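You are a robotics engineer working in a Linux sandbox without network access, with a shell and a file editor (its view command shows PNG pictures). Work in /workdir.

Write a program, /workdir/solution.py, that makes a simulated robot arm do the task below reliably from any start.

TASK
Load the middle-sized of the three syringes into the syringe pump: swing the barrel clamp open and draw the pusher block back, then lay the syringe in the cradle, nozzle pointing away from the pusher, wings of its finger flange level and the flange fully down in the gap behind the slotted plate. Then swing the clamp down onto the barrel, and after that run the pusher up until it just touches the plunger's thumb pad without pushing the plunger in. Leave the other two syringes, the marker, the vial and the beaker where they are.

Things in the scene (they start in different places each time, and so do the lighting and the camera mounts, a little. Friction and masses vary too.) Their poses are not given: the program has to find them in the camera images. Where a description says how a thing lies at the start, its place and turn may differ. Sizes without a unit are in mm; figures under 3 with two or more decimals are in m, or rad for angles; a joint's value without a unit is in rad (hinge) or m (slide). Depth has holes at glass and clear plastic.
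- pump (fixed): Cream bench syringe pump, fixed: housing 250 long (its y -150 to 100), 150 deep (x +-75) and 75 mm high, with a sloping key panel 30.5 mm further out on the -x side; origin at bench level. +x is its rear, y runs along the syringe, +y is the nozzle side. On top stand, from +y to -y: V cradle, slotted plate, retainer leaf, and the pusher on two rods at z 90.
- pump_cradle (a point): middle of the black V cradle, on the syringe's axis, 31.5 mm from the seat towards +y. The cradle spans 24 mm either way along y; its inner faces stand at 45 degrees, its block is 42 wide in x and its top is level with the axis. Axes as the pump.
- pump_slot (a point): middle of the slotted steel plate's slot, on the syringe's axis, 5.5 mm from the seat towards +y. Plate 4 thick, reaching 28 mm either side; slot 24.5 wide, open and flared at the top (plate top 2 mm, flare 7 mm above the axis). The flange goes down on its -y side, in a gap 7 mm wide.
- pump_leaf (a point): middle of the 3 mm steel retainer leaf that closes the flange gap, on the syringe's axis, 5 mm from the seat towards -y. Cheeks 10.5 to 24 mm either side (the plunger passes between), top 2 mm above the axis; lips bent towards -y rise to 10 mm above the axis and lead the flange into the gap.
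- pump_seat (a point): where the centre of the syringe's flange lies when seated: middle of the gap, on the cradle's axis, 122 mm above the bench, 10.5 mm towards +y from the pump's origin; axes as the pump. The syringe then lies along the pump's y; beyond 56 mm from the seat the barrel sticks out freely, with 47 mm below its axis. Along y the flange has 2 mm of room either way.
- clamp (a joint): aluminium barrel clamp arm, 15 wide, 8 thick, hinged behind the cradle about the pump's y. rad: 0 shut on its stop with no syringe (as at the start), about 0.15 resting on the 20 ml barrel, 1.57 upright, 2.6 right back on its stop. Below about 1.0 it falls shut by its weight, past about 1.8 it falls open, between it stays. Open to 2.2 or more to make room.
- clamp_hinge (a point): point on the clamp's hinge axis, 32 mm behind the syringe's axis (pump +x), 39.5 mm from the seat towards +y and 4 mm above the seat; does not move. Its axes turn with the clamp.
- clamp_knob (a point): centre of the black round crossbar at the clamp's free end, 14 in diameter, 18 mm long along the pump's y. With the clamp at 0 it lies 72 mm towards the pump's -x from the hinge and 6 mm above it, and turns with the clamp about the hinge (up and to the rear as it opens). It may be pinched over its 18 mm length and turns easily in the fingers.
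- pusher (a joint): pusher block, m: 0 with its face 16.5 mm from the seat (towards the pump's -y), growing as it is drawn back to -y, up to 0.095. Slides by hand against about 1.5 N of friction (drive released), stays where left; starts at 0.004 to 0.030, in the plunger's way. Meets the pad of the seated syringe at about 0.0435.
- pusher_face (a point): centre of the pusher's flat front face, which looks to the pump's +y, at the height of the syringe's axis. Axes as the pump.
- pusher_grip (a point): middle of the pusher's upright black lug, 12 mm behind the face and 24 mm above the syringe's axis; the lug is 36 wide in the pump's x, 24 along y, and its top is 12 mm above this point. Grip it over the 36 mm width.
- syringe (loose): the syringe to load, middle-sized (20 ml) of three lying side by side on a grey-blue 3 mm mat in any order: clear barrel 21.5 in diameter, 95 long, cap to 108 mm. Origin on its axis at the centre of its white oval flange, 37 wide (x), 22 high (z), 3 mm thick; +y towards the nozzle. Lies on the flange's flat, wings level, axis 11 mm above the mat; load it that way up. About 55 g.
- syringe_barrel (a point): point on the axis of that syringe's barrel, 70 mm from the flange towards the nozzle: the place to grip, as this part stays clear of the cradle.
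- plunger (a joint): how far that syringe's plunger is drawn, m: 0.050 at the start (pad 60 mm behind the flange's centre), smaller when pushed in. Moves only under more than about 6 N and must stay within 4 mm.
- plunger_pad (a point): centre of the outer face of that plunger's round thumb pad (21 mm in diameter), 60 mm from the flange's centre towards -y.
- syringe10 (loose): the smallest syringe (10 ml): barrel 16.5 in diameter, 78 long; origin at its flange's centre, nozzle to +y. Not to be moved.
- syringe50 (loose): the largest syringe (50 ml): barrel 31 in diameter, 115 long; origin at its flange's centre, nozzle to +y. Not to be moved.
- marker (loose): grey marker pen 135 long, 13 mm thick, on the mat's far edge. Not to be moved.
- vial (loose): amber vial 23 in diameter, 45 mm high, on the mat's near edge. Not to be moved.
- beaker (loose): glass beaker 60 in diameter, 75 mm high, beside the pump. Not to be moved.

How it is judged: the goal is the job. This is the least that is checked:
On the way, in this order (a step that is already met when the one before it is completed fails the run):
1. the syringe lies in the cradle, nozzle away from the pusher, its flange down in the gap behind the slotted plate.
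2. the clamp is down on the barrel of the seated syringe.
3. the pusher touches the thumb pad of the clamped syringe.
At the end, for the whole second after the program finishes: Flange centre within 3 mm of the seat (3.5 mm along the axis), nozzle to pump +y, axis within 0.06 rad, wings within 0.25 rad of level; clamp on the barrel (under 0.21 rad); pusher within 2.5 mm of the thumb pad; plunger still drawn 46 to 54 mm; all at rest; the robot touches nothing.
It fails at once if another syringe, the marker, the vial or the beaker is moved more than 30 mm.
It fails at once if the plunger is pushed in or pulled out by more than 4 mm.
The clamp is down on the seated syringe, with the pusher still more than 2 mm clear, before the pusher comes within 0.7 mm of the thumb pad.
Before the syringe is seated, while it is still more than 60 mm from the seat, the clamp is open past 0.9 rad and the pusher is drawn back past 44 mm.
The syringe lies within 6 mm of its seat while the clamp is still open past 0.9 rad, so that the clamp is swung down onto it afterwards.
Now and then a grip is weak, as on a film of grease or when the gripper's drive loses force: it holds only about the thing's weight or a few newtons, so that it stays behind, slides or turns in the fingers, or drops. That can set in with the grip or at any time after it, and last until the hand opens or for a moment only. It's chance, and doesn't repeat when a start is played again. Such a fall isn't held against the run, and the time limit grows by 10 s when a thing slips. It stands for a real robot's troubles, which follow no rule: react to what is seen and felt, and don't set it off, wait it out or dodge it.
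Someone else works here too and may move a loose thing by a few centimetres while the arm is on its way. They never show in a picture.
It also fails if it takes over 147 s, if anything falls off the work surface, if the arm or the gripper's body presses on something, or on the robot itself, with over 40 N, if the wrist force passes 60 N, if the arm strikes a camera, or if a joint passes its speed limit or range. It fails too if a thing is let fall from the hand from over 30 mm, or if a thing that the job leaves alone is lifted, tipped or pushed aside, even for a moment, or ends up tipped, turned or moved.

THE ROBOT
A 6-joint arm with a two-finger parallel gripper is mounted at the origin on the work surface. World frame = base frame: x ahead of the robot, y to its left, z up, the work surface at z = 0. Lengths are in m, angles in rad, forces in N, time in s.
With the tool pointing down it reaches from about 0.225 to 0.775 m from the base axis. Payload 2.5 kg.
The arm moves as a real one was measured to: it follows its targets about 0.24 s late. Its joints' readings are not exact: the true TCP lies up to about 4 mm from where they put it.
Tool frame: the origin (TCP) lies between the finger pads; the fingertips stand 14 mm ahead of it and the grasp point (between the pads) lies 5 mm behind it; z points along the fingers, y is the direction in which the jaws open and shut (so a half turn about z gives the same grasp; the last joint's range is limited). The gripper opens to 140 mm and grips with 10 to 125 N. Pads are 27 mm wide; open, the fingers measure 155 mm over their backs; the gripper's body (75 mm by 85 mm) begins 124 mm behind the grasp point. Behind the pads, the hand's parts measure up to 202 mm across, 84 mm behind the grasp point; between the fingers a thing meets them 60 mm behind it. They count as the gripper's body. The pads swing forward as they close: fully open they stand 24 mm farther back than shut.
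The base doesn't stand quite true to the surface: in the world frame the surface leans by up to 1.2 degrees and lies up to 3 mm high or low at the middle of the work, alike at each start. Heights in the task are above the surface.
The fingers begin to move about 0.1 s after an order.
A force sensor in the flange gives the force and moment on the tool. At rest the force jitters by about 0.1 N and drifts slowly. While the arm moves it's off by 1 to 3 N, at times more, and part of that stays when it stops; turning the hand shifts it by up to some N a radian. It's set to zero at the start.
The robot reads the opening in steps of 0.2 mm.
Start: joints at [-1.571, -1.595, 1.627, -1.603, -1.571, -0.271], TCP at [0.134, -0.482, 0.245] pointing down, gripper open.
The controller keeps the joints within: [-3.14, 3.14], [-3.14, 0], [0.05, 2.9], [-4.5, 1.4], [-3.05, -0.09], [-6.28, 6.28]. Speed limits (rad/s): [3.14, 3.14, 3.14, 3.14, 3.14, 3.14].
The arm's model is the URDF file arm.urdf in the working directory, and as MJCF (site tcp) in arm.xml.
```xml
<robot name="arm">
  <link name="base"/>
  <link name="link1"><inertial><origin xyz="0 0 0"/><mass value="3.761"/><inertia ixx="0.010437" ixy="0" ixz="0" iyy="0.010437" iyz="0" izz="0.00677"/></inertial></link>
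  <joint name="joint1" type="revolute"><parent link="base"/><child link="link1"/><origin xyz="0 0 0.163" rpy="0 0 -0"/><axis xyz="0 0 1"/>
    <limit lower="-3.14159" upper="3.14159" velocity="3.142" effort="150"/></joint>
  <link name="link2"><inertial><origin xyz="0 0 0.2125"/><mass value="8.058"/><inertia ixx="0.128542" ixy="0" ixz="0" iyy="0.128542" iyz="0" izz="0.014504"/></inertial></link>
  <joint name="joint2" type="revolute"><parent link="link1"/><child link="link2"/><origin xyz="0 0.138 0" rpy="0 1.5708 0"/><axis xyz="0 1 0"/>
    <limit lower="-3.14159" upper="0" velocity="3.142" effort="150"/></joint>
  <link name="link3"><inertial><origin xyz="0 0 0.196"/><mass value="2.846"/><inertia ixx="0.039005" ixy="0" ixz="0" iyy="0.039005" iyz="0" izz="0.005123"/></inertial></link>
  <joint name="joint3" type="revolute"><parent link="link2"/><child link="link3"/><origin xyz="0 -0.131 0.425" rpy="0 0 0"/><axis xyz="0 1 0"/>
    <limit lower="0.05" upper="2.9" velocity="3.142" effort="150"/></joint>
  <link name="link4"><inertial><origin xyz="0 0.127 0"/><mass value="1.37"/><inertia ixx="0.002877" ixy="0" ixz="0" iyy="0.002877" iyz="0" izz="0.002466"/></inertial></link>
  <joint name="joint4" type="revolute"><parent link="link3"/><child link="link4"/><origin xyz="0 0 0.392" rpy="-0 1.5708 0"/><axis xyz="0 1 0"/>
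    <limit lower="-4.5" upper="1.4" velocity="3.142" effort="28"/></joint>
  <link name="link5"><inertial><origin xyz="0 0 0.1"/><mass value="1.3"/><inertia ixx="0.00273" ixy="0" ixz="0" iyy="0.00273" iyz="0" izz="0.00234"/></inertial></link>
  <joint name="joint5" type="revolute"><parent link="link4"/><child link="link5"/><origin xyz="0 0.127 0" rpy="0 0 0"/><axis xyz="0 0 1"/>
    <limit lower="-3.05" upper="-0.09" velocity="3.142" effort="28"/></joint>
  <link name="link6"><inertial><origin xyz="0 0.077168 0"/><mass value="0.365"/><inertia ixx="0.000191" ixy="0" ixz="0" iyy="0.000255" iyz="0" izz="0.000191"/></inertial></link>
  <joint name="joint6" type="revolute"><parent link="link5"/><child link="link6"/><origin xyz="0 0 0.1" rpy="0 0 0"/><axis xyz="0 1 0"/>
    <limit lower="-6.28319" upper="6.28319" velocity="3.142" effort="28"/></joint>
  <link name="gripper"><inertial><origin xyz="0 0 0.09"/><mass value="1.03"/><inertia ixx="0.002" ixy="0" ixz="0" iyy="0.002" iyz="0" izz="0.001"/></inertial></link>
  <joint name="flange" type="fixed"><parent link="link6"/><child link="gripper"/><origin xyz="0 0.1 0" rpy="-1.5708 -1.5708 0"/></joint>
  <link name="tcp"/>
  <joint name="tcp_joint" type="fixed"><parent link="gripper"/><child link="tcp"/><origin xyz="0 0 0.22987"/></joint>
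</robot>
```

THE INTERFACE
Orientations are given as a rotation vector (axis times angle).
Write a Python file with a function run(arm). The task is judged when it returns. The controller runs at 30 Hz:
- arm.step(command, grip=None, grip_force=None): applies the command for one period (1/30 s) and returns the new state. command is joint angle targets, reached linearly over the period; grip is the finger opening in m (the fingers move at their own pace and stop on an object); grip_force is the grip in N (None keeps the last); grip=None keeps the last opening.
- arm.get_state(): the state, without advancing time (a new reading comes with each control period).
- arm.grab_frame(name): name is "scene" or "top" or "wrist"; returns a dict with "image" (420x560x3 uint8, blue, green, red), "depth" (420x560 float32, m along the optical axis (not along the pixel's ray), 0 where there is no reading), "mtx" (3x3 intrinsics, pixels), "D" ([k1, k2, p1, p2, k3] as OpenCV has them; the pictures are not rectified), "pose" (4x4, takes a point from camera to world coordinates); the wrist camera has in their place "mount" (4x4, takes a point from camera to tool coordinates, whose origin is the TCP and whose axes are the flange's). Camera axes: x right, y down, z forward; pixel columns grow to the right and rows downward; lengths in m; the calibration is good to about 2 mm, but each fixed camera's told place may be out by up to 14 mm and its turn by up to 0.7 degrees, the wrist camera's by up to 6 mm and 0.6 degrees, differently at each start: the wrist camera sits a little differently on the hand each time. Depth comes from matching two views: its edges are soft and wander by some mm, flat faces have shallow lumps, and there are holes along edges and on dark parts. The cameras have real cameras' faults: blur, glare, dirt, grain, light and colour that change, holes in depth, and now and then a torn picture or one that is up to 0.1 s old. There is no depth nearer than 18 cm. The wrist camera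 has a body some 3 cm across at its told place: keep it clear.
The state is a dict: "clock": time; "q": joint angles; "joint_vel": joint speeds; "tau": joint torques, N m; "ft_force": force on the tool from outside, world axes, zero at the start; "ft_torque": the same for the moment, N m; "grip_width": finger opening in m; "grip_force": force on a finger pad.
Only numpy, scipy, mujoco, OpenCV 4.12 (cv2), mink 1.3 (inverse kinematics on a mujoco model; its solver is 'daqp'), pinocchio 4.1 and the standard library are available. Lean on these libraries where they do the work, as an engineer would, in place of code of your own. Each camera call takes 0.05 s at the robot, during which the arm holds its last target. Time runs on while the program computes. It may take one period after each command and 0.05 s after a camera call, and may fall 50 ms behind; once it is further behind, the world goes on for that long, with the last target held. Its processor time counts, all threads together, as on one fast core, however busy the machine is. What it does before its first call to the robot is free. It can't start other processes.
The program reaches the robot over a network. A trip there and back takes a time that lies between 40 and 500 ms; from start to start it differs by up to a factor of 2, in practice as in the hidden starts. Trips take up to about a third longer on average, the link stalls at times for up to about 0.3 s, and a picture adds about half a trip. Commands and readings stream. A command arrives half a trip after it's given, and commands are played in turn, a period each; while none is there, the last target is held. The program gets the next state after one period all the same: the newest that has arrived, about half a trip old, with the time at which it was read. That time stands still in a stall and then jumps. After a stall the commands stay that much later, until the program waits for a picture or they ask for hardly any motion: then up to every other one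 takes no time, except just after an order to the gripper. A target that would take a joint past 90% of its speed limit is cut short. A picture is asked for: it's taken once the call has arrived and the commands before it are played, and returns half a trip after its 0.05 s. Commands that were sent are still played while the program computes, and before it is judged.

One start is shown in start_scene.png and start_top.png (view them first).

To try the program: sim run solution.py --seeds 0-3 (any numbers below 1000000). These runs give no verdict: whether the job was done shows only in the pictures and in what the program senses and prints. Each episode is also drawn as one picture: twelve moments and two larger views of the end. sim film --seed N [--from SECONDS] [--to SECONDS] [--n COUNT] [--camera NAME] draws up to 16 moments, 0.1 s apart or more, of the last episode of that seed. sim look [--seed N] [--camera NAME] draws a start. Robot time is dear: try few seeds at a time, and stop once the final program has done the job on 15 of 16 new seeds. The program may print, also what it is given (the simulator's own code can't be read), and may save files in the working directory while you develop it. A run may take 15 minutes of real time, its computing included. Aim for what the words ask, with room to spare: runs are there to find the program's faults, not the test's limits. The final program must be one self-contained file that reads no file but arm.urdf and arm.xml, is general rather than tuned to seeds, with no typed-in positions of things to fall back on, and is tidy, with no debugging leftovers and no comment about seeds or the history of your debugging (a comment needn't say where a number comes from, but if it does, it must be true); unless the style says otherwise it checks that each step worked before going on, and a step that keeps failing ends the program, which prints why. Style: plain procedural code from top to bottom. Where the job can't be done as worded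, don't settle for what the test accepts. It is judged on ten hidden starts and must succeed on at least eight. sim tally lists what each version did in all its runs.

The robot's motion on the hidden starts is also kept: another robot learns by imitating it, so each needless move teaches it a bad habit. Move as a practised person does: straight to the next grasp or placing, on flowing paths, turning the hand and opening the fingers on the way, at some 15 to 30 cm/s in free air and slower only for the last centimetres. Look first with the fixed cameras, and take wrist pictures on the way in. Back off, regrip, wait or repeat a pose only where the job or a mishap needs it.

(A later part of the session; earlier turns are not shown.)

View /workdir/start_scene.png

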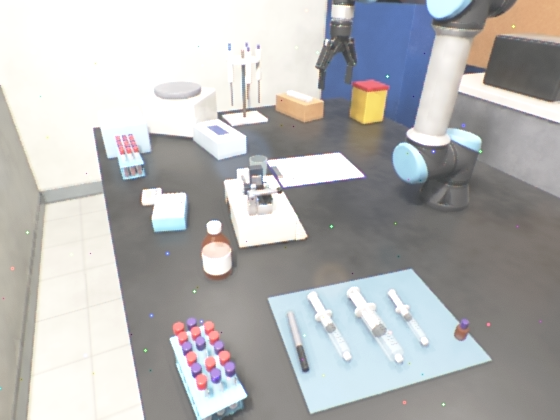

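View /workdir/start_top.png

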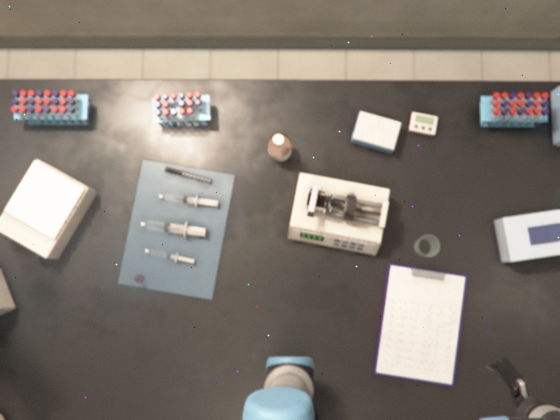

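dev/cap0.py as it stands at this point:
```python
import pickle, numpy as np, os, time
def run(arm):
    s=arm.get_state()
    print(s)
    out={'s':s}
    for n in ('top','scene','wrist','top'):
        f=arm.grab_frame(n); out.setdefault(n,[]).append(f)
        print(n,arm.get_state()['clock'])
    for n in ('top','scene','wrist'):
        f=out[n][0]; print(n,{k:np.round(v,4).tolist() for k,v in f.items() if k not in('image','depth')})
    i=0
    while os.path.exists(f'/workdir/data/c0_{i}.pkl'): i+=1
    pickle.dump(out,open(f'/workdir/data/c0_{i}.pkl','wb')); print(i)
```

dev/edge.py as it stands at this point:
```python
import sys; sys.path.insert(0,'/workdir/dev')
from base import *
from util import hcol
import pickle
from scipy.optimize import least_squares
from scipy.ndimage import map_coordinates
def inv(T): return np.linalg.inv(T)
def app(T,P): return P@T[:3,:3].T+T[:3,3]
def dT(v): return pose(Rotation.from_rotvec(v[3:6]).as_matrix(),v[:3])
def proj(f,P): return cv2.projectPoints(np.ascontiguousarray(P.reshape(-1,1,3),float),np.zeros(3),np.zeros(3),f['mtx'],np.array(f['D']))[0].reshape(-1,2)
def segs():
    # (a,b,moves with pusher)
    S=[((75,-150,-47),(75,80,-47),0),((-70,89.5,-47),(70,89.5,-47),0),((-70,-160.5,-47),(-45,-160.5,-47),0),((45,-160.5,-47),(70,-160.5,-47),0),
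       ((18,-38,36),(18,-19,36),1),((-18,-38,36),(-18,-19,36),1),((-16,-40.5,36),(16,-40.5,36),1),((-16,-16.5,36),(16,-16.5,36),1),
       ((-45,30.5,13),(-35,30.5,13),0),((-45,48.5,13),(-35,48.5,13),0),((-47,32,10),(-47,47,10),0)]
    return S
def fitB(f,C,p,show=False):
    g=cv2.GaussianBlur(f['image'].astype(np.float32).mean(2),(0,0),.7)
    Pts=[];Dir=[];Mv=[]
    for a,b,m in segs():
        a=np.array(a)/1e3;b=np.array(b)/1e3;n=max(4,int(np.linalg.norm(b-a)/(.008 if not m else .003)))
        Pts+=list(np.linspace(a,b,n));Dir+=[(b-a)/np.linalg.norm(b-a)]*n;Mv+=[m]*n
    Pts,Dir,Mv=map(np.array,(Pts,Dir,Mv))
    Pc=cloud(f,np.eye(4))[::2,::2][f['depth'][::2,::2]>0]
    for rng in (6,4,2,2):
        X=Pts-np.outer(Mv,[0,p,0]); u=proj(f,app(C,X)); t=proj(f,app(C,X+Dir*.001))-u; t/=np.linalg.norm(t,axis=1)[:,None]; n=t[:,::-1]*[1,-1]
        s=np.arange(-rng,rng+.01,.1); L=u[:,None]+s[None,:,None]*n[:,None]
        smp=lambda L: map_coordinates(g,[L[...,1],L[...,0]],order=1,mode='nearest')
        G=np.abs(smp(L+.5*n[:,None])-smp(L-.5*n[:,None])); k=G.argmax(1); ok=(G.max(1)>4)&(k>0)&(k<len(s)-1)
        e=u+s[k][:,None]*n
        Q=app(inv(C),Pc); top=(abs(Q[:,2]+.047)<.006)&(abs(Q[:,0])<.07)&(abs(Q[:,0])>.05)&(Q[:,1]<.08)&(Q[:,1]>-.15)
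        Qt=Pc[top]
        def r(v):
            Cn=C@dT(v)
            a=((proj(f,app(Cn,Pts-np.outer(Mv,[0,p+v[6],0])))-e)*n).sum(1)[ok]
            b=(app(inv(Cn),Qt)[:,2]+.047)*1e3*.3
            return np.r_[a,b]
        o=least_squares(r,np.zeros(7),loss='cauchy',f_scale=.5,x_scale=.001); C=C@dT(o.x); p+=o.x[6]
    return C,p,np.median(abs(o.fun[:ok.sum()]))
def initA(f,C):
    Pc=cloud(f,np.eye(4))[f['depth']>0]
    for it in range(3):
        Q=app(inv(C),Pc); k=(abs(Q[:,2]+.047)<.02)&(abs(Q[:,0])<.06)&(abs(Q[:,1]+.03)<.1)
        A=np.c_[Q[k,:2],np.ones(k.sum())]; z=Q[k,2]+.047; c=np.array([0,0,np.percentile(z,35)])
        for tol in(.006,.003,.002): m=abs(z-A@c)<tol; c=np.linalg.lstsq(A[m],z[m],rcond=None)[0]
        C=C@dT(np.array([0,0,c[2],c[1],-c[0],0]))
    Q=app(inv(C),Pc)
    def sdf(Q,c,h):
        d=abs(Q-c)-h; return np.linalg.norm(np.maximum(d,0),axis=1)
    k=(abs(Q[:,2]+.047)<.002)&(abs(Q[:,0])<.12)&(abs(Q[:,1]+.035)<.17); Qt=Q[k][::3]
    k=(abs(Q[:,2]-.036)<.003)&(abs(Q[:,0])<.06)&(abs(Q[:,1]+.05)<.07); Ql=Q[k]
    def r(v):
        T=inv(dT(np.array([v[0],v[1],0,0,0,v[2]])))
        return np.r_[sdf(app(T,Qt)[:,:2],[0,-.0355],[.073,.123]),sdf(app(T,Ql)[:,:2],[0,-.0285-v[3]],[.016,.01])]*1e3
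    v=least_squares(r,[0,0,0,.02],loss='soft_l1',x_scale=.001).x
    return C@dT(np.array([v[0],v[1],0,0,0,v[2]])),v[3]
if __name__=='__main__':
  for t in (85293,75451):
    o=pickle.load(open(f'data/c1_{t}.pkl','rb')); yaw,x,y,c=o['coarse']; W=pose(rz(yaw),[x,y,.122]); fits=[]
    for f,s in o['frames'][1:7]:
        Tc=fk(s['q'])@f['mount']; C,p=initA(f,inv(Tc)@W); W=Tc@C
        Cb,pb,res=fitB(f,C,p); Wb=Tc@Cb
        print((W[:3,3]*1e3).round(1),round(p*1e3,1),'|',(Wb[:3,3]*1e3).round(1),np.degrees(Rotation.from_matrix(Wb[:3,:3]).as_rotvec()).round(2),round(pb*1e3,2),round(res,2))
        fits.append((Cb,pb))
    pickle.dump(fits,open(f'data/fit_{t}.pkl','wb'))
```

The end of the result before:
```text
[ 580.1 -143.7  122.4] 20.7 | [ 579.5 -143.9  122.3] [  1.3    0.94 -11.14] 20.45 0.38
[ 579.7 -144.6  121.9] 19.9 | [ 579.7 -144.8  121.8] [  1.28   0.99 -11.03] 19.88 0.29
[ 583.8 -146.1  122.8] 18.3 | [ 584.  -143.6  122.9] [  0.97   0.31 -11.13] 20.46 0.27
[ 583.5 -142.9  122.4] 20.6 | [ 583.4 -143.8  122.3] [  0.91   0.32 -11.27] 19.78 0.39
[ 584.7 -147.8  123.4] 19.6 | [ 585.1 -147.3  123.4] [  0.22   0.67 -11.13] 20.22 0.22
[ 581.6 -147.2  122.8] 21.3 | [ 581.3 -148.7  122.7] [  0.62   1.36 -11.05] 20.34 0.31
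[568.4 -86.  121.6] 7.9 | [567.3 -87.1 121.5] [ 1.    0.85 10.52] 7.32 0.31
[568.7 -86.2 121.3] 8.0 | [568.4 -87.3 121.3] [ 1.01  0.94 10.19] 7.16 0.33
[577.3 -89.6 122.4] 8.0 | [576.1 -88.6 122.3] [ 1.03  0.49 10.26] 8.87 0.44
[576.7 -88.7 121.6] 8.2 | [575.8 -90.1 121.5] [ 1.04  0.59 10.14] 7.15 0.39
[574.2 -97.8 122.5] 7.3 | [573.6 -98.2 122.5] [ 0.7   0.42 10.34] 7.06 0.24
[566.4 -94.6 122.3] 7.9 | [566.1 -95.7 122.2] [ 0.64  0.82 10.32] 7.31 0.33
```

```bash
cd /workdir; cat > dev/geo.py <<'E'
from edge import *
allQ=[]
ims=[]
for t in (85293,75451):
    o=pickle.load(open(f'data/c1_{t}.pkl','rb')); fits=pickle.load(open(f'data/fit_{t}.pkl','rb'))
    Qs=[]
    for (f,s),(C,p) in zip(o['frames'][1:7],fits):
        Q=app(inv(C),cloud(f,np.eye(4))[f['depth']>0])*1e3; Qs.append(Q[(abs(Q[:,0])<120)&(Q[:,1]>-180)&(Q[:,1]<100)&(Q[:,2]<42)])
    allQ.append(np.vstack(Qs))
def plot(Q,i,j,ri,rj,k=6,col=2):
    W=(ri[1]-ri[0])*k;H=(rj[1]-rj[0])*k; im=np.full((H,W,3),255,np.uint8)
    u=((Q[:,i]-ri[0])*k).astype(int);v=((rj[1]-Q[:,j])*k).astype(int); m=(u>=0)&(u<W-1)&(v>=0)&(v<H-1)
    c=hcol(Q[m,col][:,None],np.ones((m.sum(),1),bool),-50,40)[:,0]
    for a in (0,1):
        for b in (0,1): im[v[m]+a,u[m]+b]=c
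    for a in range(ri[0],ri[1],10): cv2.line(im,((a-ri[0])*k,0),((a-ri[0])*k,H),(150,150,150)); cv2.putText(im,str(a),((a-ri[0])*k+2,12),0,.4,(0,0,0))
    for a in range(rj[0],rj[1],10): cv2.line(im,(0,(rj[1]-a)*k),(W,(rj[1]-a)*k),(150,150,150)); cv2.putText(im,str(a),(2,(rj[1]-a)*k-2),0,.4,(0,0,0))
    return im
Q=allQ[0]; Q=Q[np.argsort(Q[:,2])]
a=plot(Q[Q[:,2]>-44],1,0,(-180,100),(-60,60))
b=plot(Q[abs(Q[:,0])<50],1,2,(-180,100),(-50,50))
cv2.imwrite('/tmp/a.png',np.vstack([a,b]))
Q=np.vstack(allQ)
cv2.imwrite('/tmp/b.png',np.vstack([plot(Q[(Q[:,1]>a)&(Q[:,1]<b)],0,2,(-110,60),(-60,20),5) for a,b in ((34,45),(12,22),(3,7),(-12,-3))]))
E
cd dev; ln -s ../data data; ln -s ../arm.xml arm.xml; python3 geo.py
```

View /tmp/a.png

View /tmp/b.png

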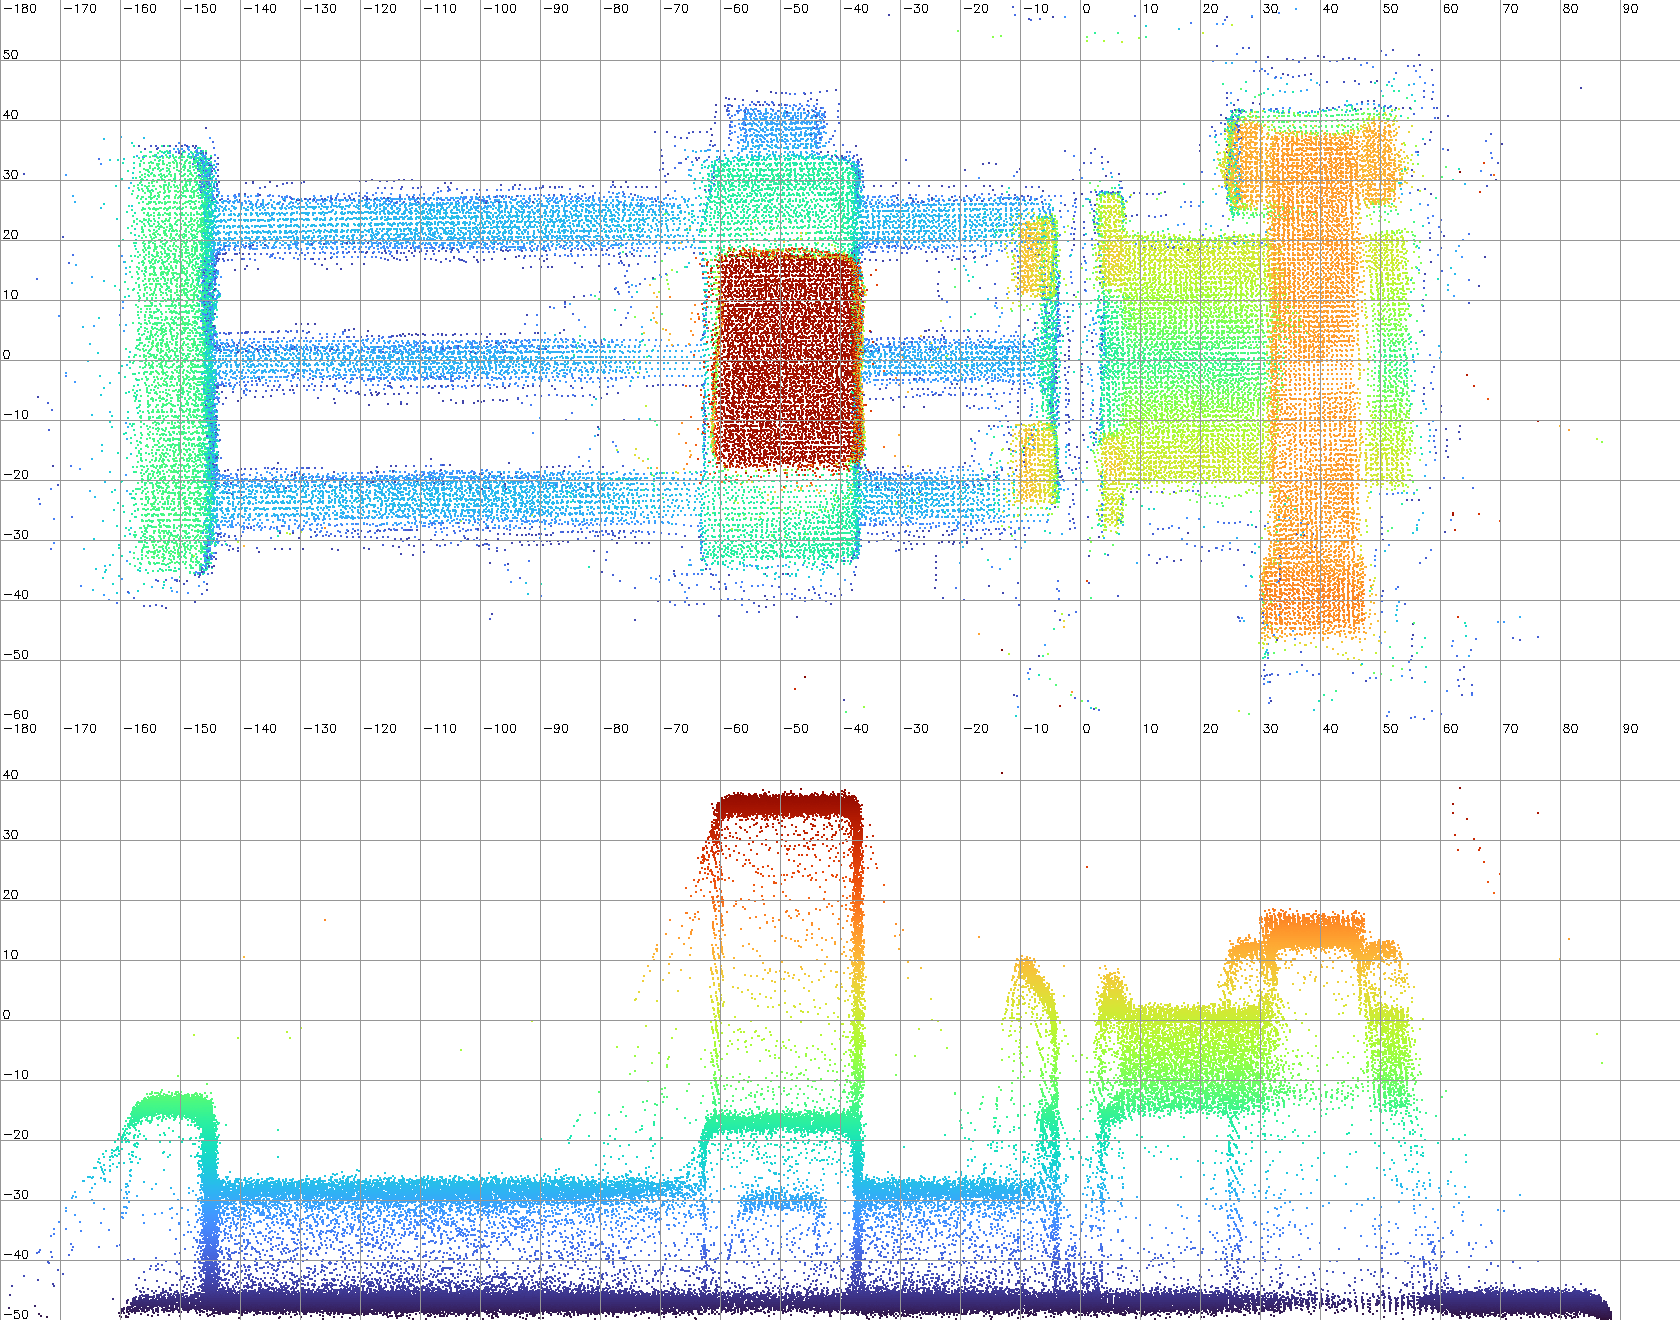

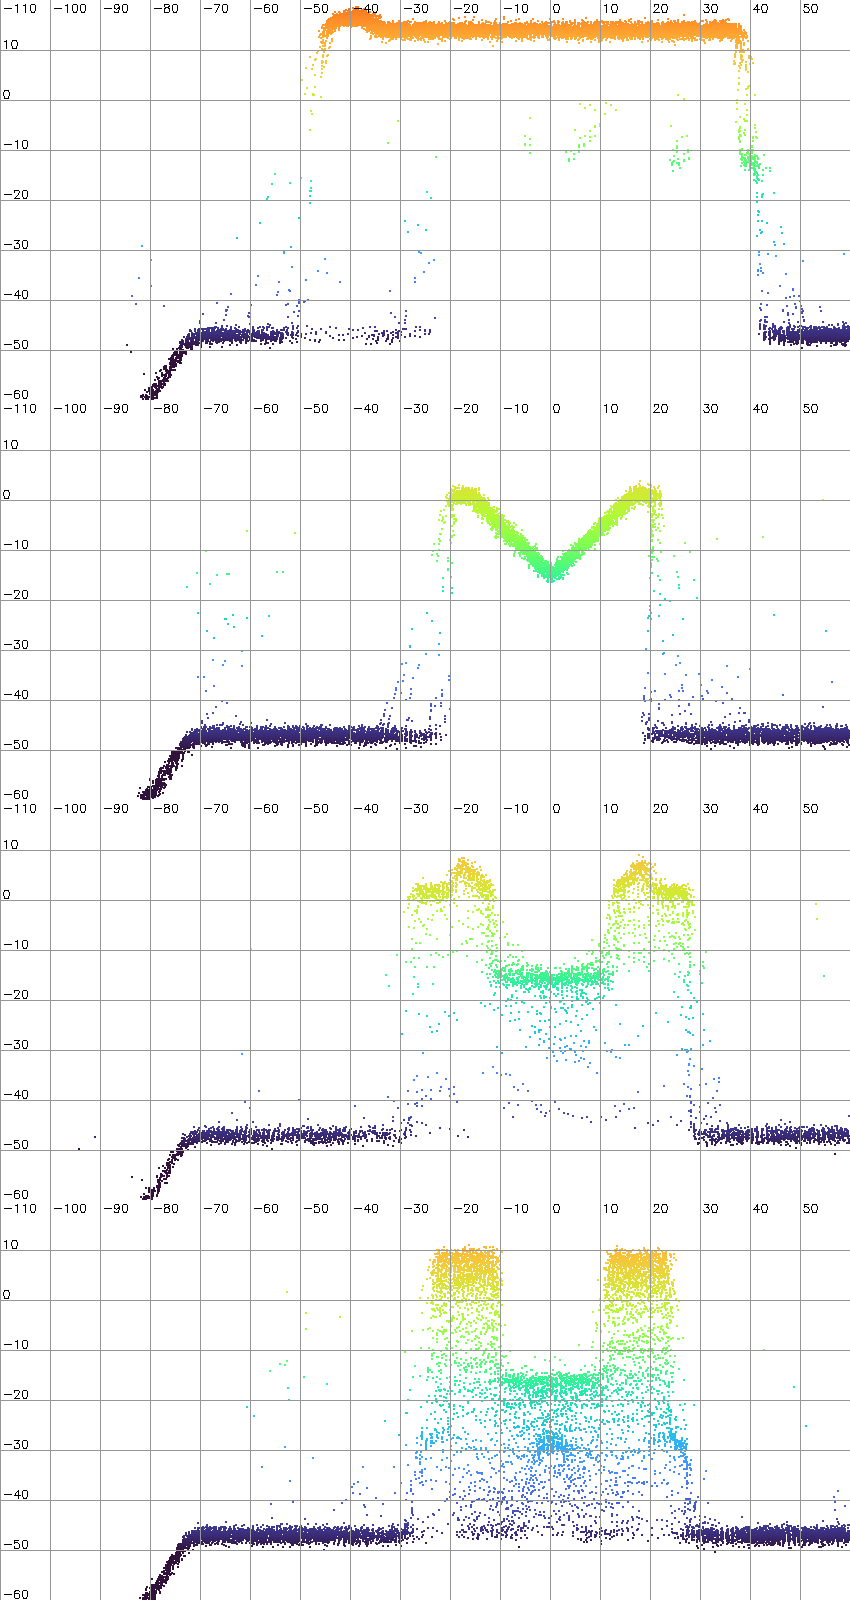

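```bash
cd /workdir/dev; cat > he.py <<'E'
from edge import *
from geo import plot
ims=[]
for t in (85293,75451):
    o=pickle.load(open(f'data/c1_{t}.pkl','rb')); fits=pickle.load(open(f'data/fit_{t}.pkl','rb'))
    M=o['frames'][0][0]['mount']; Ts=[fk(s['q']) for f,s in o['frames'][1:7]]
    W0=Ts[0]@M@fits[0][0]
    def MM(v):
        m=M.copy(); m[:3,3]+=v[:3]; m[:3,:3]=Rotation.from_rotvec(v[3:6]).as_matrix()@M[:3,:3]; return m
    def r(v):
        out=[]
        for T,(C,p) in zip(Ts,fits):
            E=inv(W0@dT(v[6:]))@T@MM(v)@C
            out+=[E[:3,3]*1e3,Rotation.from_matrix(E[:3,:3]).as_rotvec()*300]
        return np.r_[np.concatenate(out),v[2]*1e3]
    s=least_squares(r,np.zeros(12),x_scale=.001); print((s.x[:3]*1e3).round(2),np.degrees(s.x[3:6]).round(2)); print(s.fun[:-1].reshape(-1,6).round(2))
    m=MM(s.x); row=[]
    for i in (0,1,3,4,8):
        f,st=o['frames'][i]; Q=cloud(f,m)[f['depth']>0]*1e3; Q=Q[(Q[:,2]<25)]
        k=Q[(abs(Q[:,0]-13.5)<4)&(Q[:,2]>-15)&(Q[:,2]<10)]
        print(st['grip_width'],len(Q),'x face',np.median(k[:,0]).round(2) if len(k) else 0)
        if i in(1,4,8): row.append(np.vstack([plot(Q,1,2,(-40,40),(-40,30),7,0),plot(Q,1,0,(-40,40),(-20,20),7,2)]))
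    ims.append(np.hstack(row))
cv2.imwrite('/tmp/a.png',np.vstack(ims))
E
python3 he.py
```

View /tmp/a.png

```text
[ 1.7  -2.02 -0.  ] [-0.51  0.21 -0.15]
[[-0.23  0.32 -0.38  0.01 -0.2  -0.08]
 [-0.01  0.01 -0.47 -0.1   0.04  0.5 ]
 [-0.03 -0.12  0.15  0.24  0.1  -0.06]
 [-0.03 -0.33 -0.02 -0.05  0.09 -0.79]
 [ 0.16  0.14  0.6  -0.11 -0.02  0.01]
 [ 0.14 -0.02  0.12  0.01 -0.01  0.42]]
0.140058 2195 x face 11.99
0.03999 956 x face 12.99
0.060078 1085 x face 12.59
0.021575999999999998 886 x face 12.81
0.0 992 x face 12.91
[ 1.08  4.68 -0.  ] [-0.17  0.21 -0.07]
[[-0.31  0.17 -0.32 -0.02 -0.2   1.19]
 [ 0.59 -0.01 -0.46  0.11  0.22 -0.54]
 [ 0.03  0.86  0.11 -0.15 -0.13 -0.19]
 [-0.27 -0.45 -0.19 -0.07  0.35 -0.82]
 [-0.35 -0.38  0.47  0.04 -0.18  0.22]
 [ 0.32 -0.19  0.39  0.08 -0.07  0.14]]
0.140058 2293 x face 12.11
0.03999 1037 x face 13.18
0.060078 1179 x face 13.03
0.021575999999999998 978 x face 13.18
0.0 1035 x face 13.27
```

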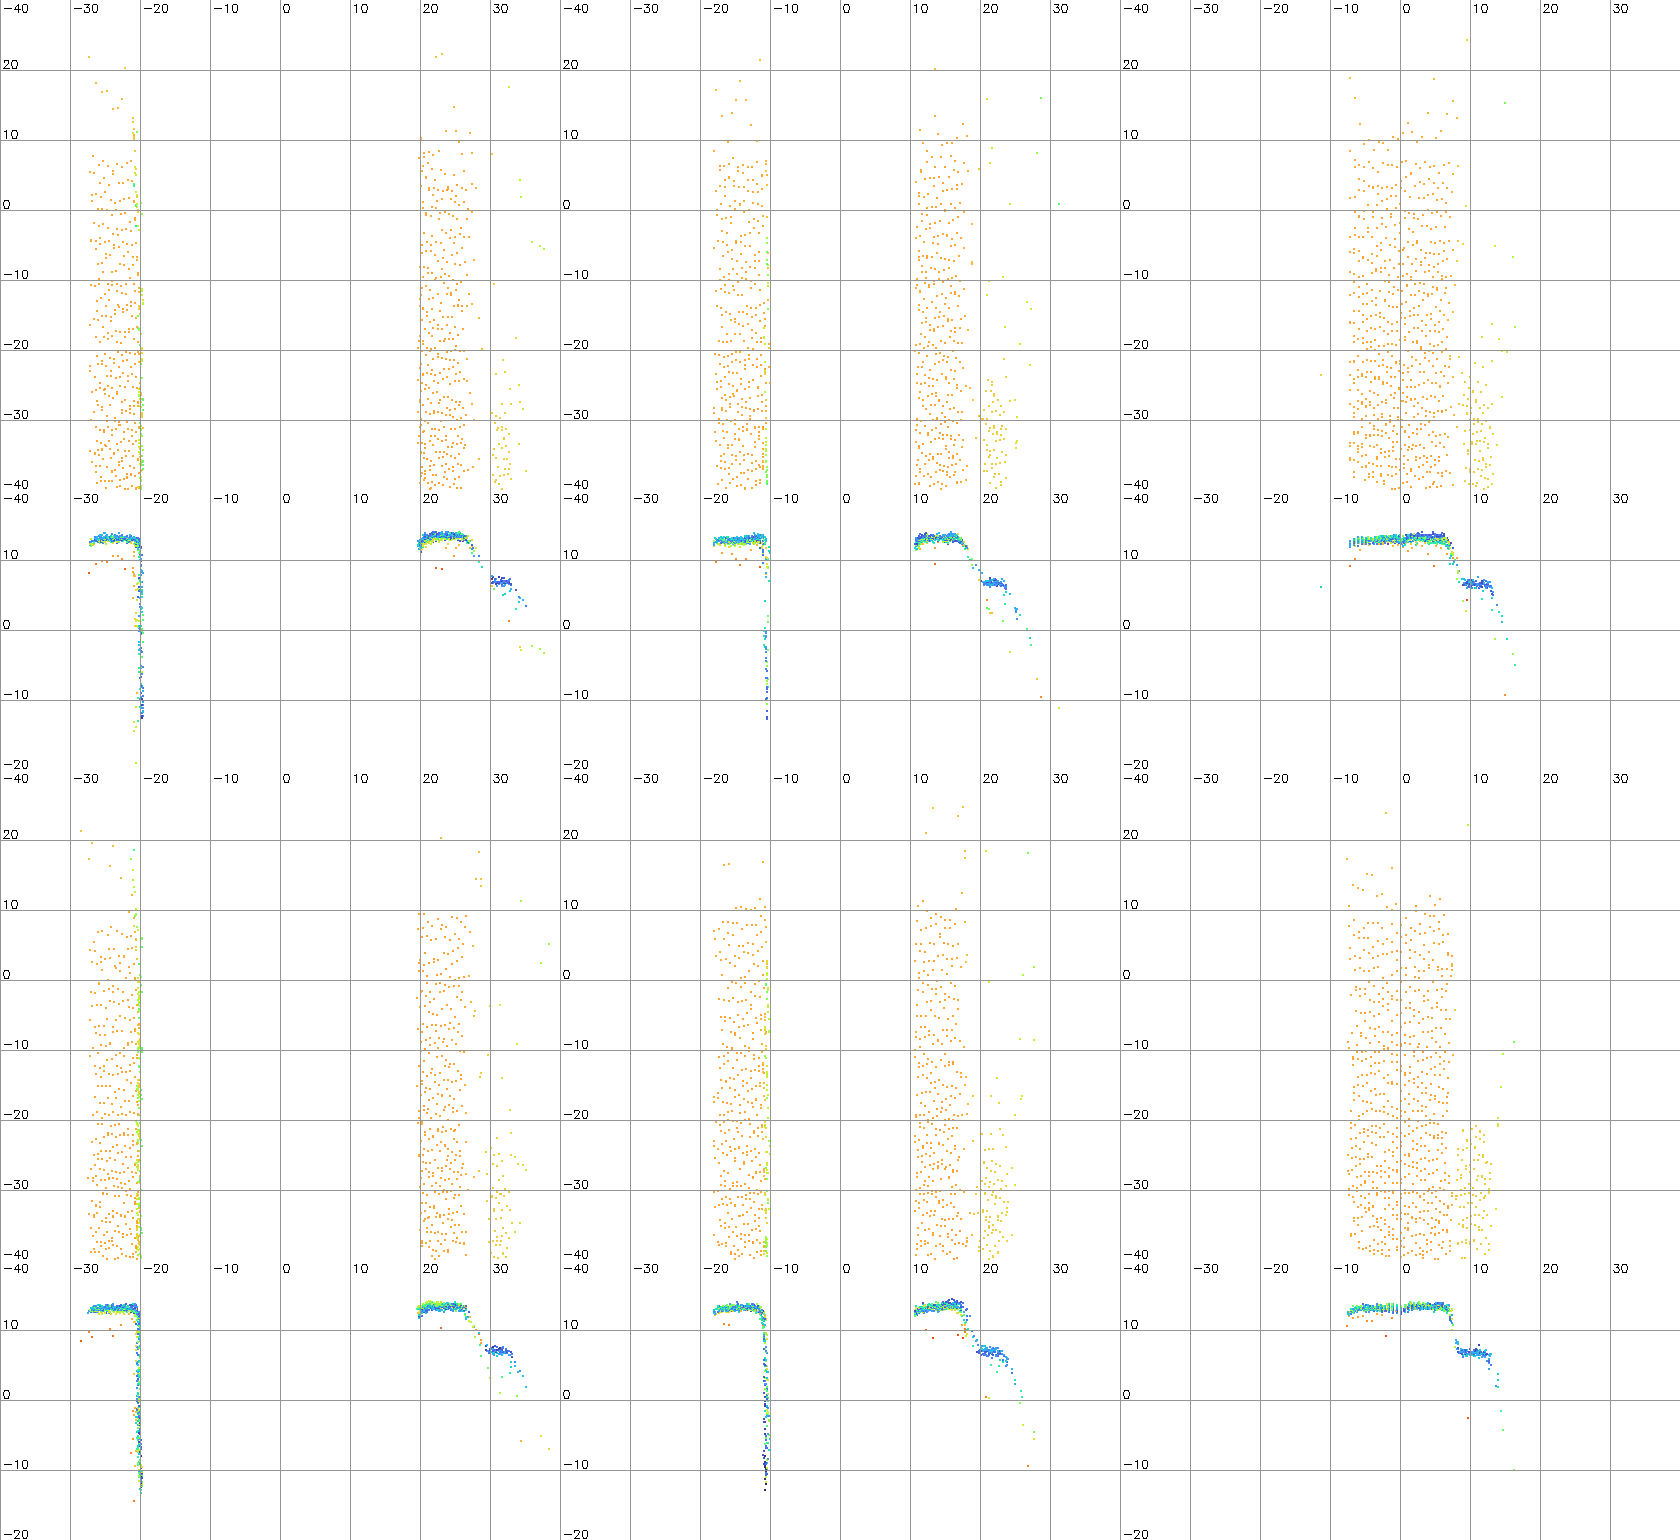

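```bash
cd /workdir/dev; cat > syr.py <<'E'
from edge import *
from geo import plot
rows=[];pl=[]
for t,c in ((85293,(slice(0,250),slice(110,350))),(75451,(slice(0,250),slice(160,400)))):
    o=pickle.load(open(f'data/c1_{t}.pkl','rb'))
    f,s=o['frames'][8]; P=cloud(f,fk(s['q'])@f['mount']); z=P[...,2]
    z0=np.median(z[c][f['depth'][c]>0])
    rows.append(np.hstack([cv2.resize(x[c],None,fx=3.5,fy=3.5,interpolation=cv2.INTER_NEAREST) for x in (f['image'],hcol(z-z0,f['depth']>0,-.004,.03))]))
cv2.imwrite('/tmp/a.png',np.vstack(rows))
Q=P[f['depth']>0]*1e3; Q[:,2]-=z0*1e3+11
Q=Q[(Q[:,2]>-7)&(Q[:,2]<20)]
from scipy.spatial import cKDTree
c=P[155,215]*1e3;print(c)
Q[:,:2]-=c[:2]
Q=Q[abs(Q[:,0]+3)<25]
cv2.imwrite('/tmp/b.png',np.vstack([plot(Q,1,0,(-130,80),(-30,30),8),plot(Q,1,2,(-130,80),(-20,20),8)]))
E
python3 syr.py
```

View /tmp/a.png

View /tmp/b.png

```text
[554.8120163  258.48285193  29.5351023 ]
```

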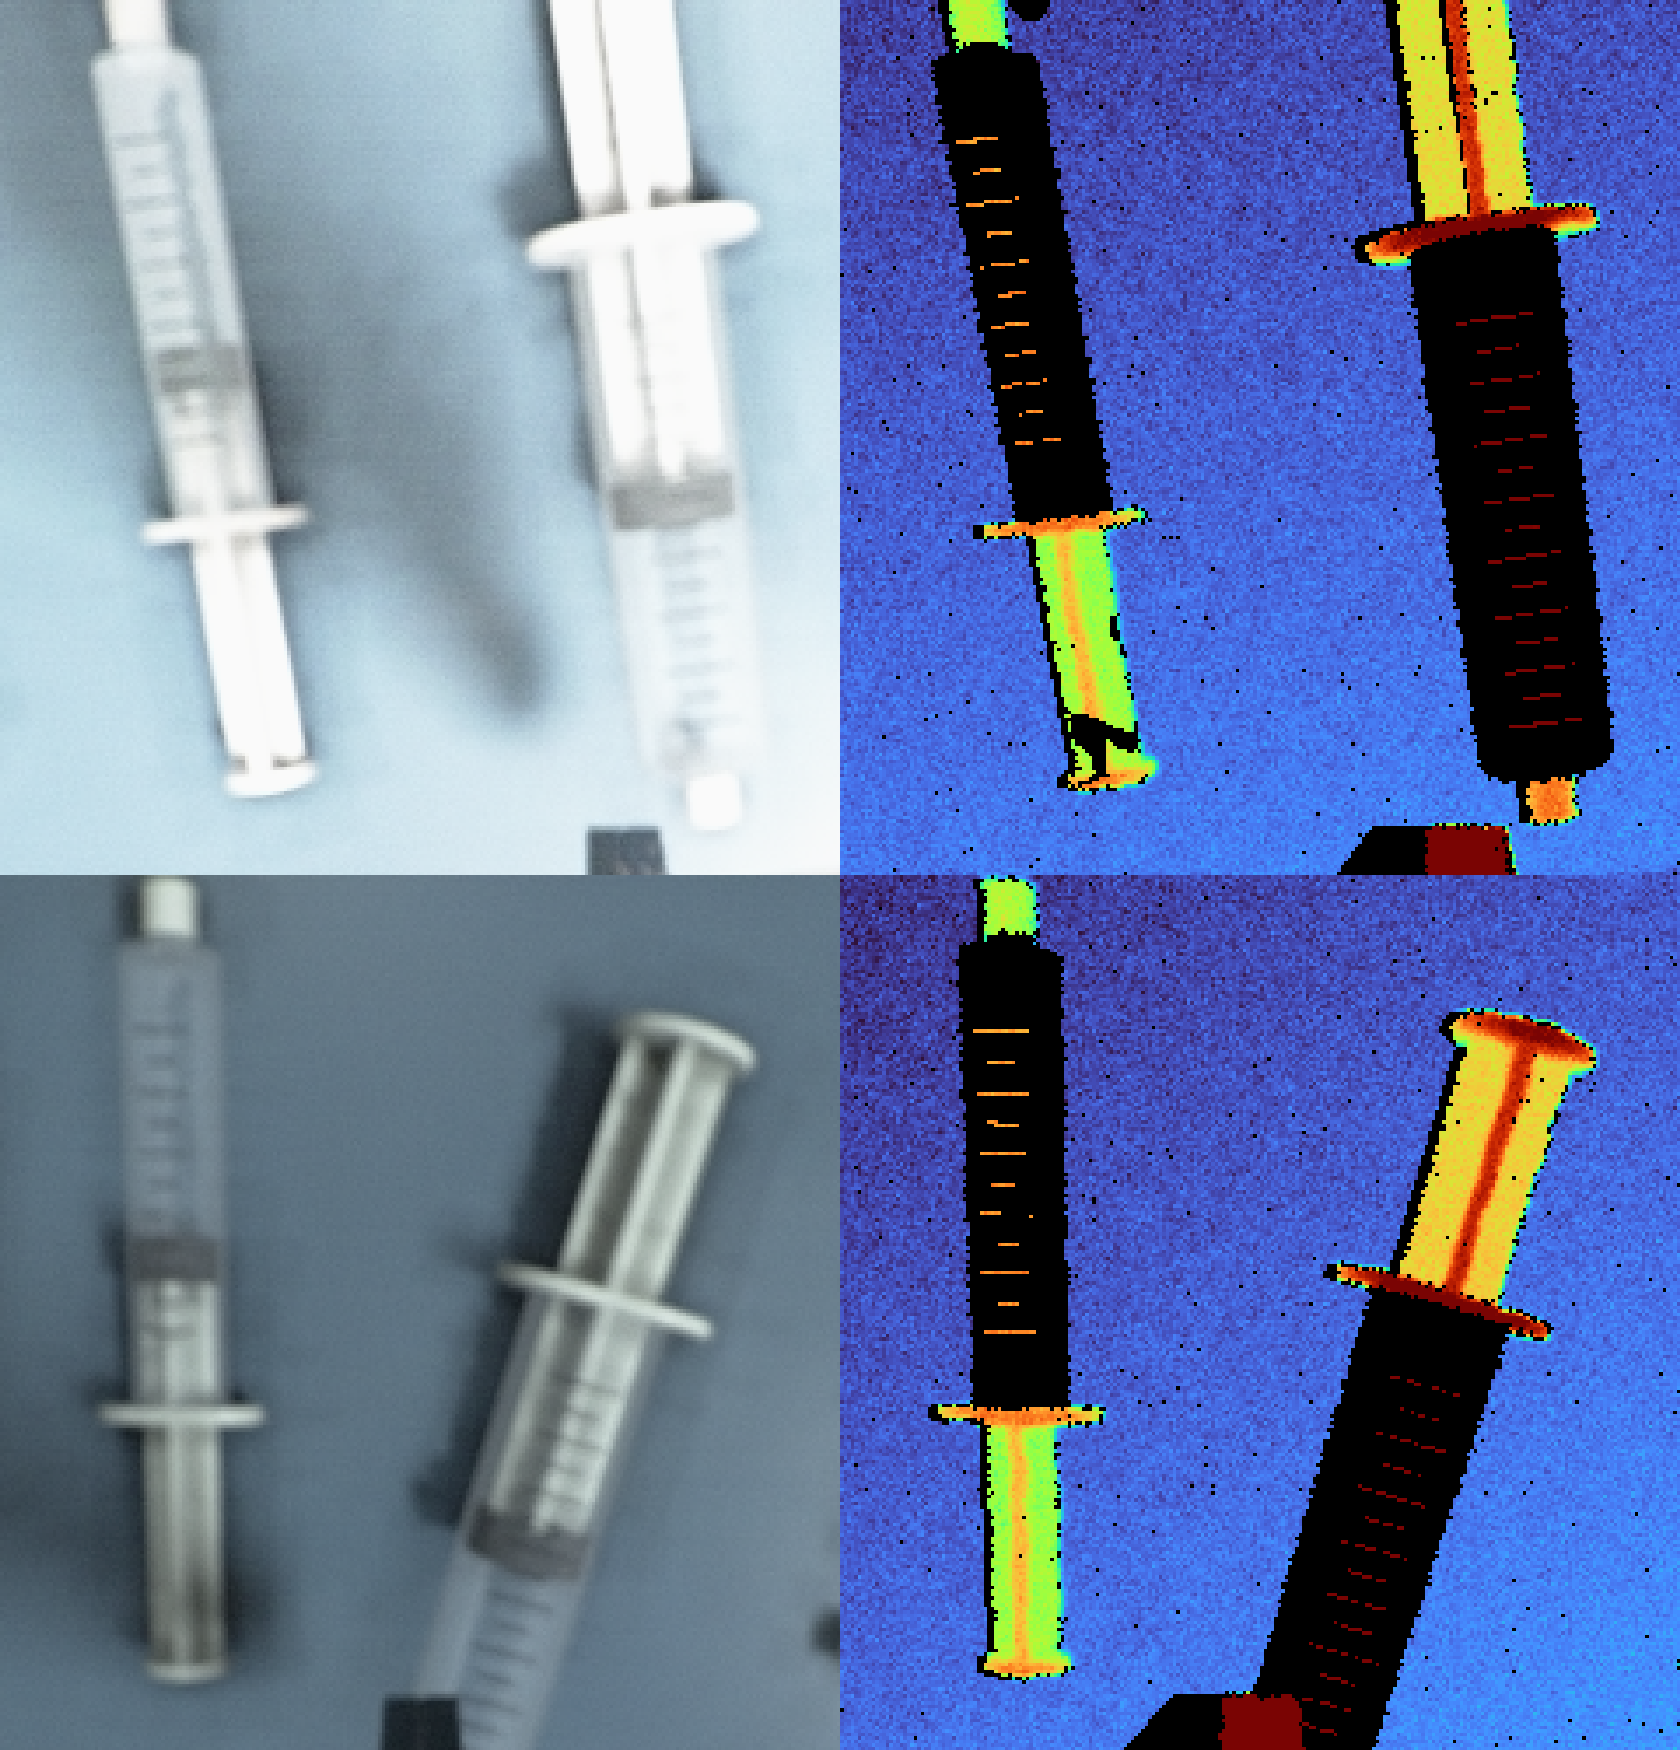

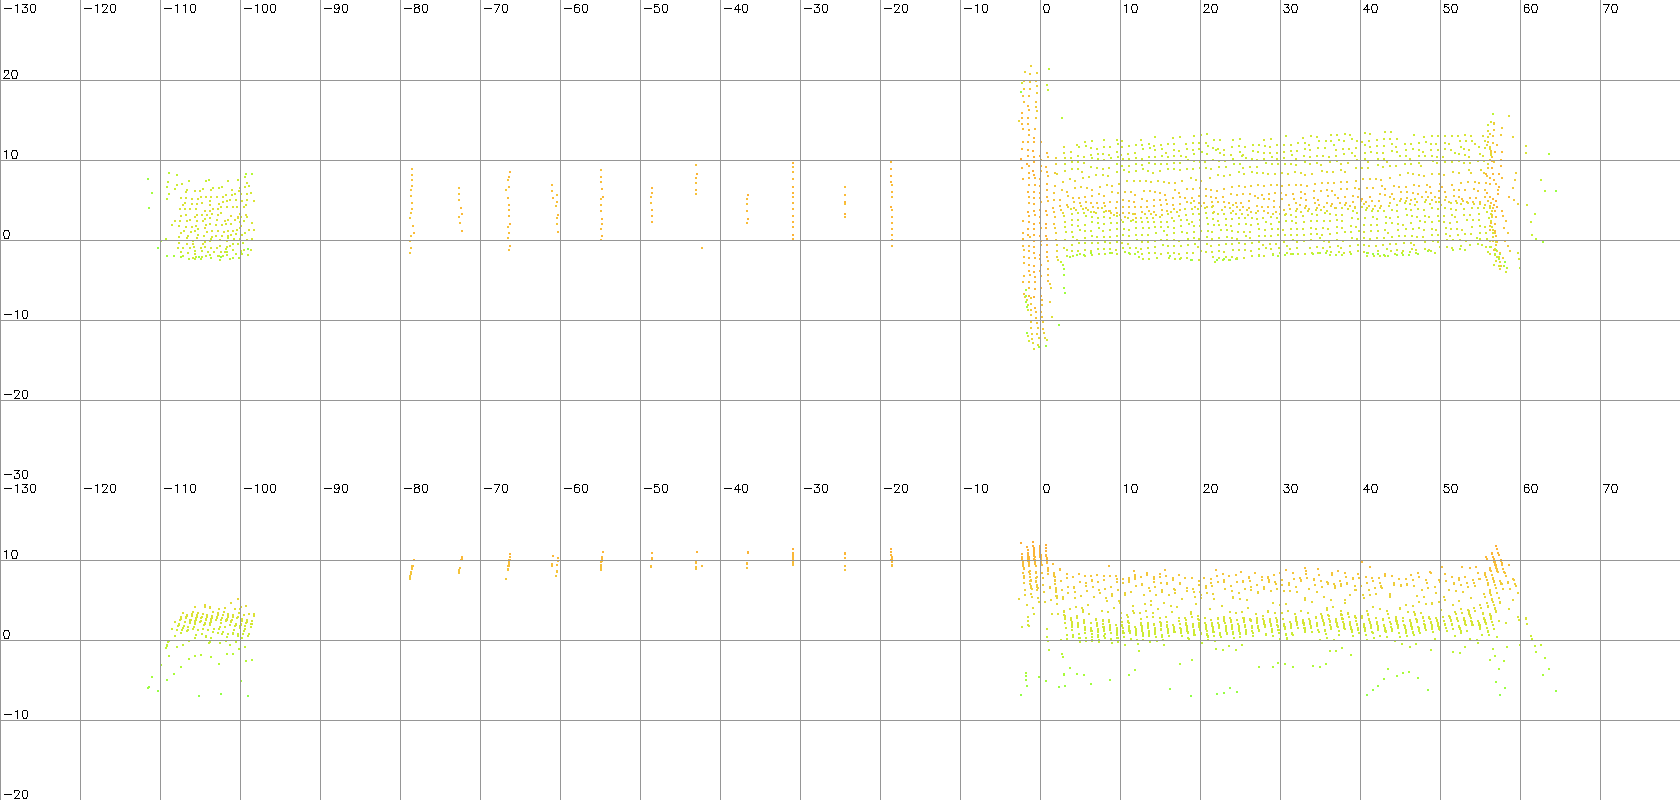

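```bash
cd /workdir; cat > dev/cap0.py <<'E'
import pickle, numpy as np
def run(arm):
    s=arm.get_state()
    out={'top':arm.grab_frame('top'),'wrist':arm.grab_frame('wrist'),'s':s}
    tag=int(abs(s['joint_vel'][0])*1e8)
    pickle.dump(out,open(f'/workdir/data/t_{tag}.pkl','wb')); print(tag, arm.get_state()['clock'])
E
sim run dev/cap0.py --seeds 2-11 | grep -v peaks | paste - - - ; cd dev; python3 -c "
from edge import *
import glob
ims=[]
for n in sorted(glob.glob('data/t_*.pkl')):
    f=pickle.load(open(n,'rb'))['top']; P=cloud(f,f['pose']); c=(slice(90,350),slice(80,470))
    ims.append(np.hstack([f['image'][c],hcol(P[...,2],f['depth']>0,-.03,.16)[c]]))
cv2.imwrite('/tmp/a.png',np.vstack([np.hstack(ims[i:i+2]) for i in range(0,10,2)]))
"
```

View /tmp/a.png

```text
seed 2: ran (2.64 s)	  printed:	    104439 1.125
seed 3: ran (2.94 s)	  printed:	    142720 1.3833
seed 4: ran (2.71 s)	  printed:	    56350 1.2
seed 5: ran (3.0 s)	  printed:	    32218 1.45
seed 6: ran (2.46 s)	  printed:	    156607 0.95
seed 7: ran (2.58 s)	  printed:	    123638 1.1
seed 8: ran (2.98 s)	  printed:	    111288 1.4583
seed 9: ran (2.31 s)	  printed:	    196986 0.8667
seed 10: ran (2.54 s)	  printed:	    44474 1.0583
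seed 11: ran (2.36 s)	  printed:	    64925 0.9083
10 run
```

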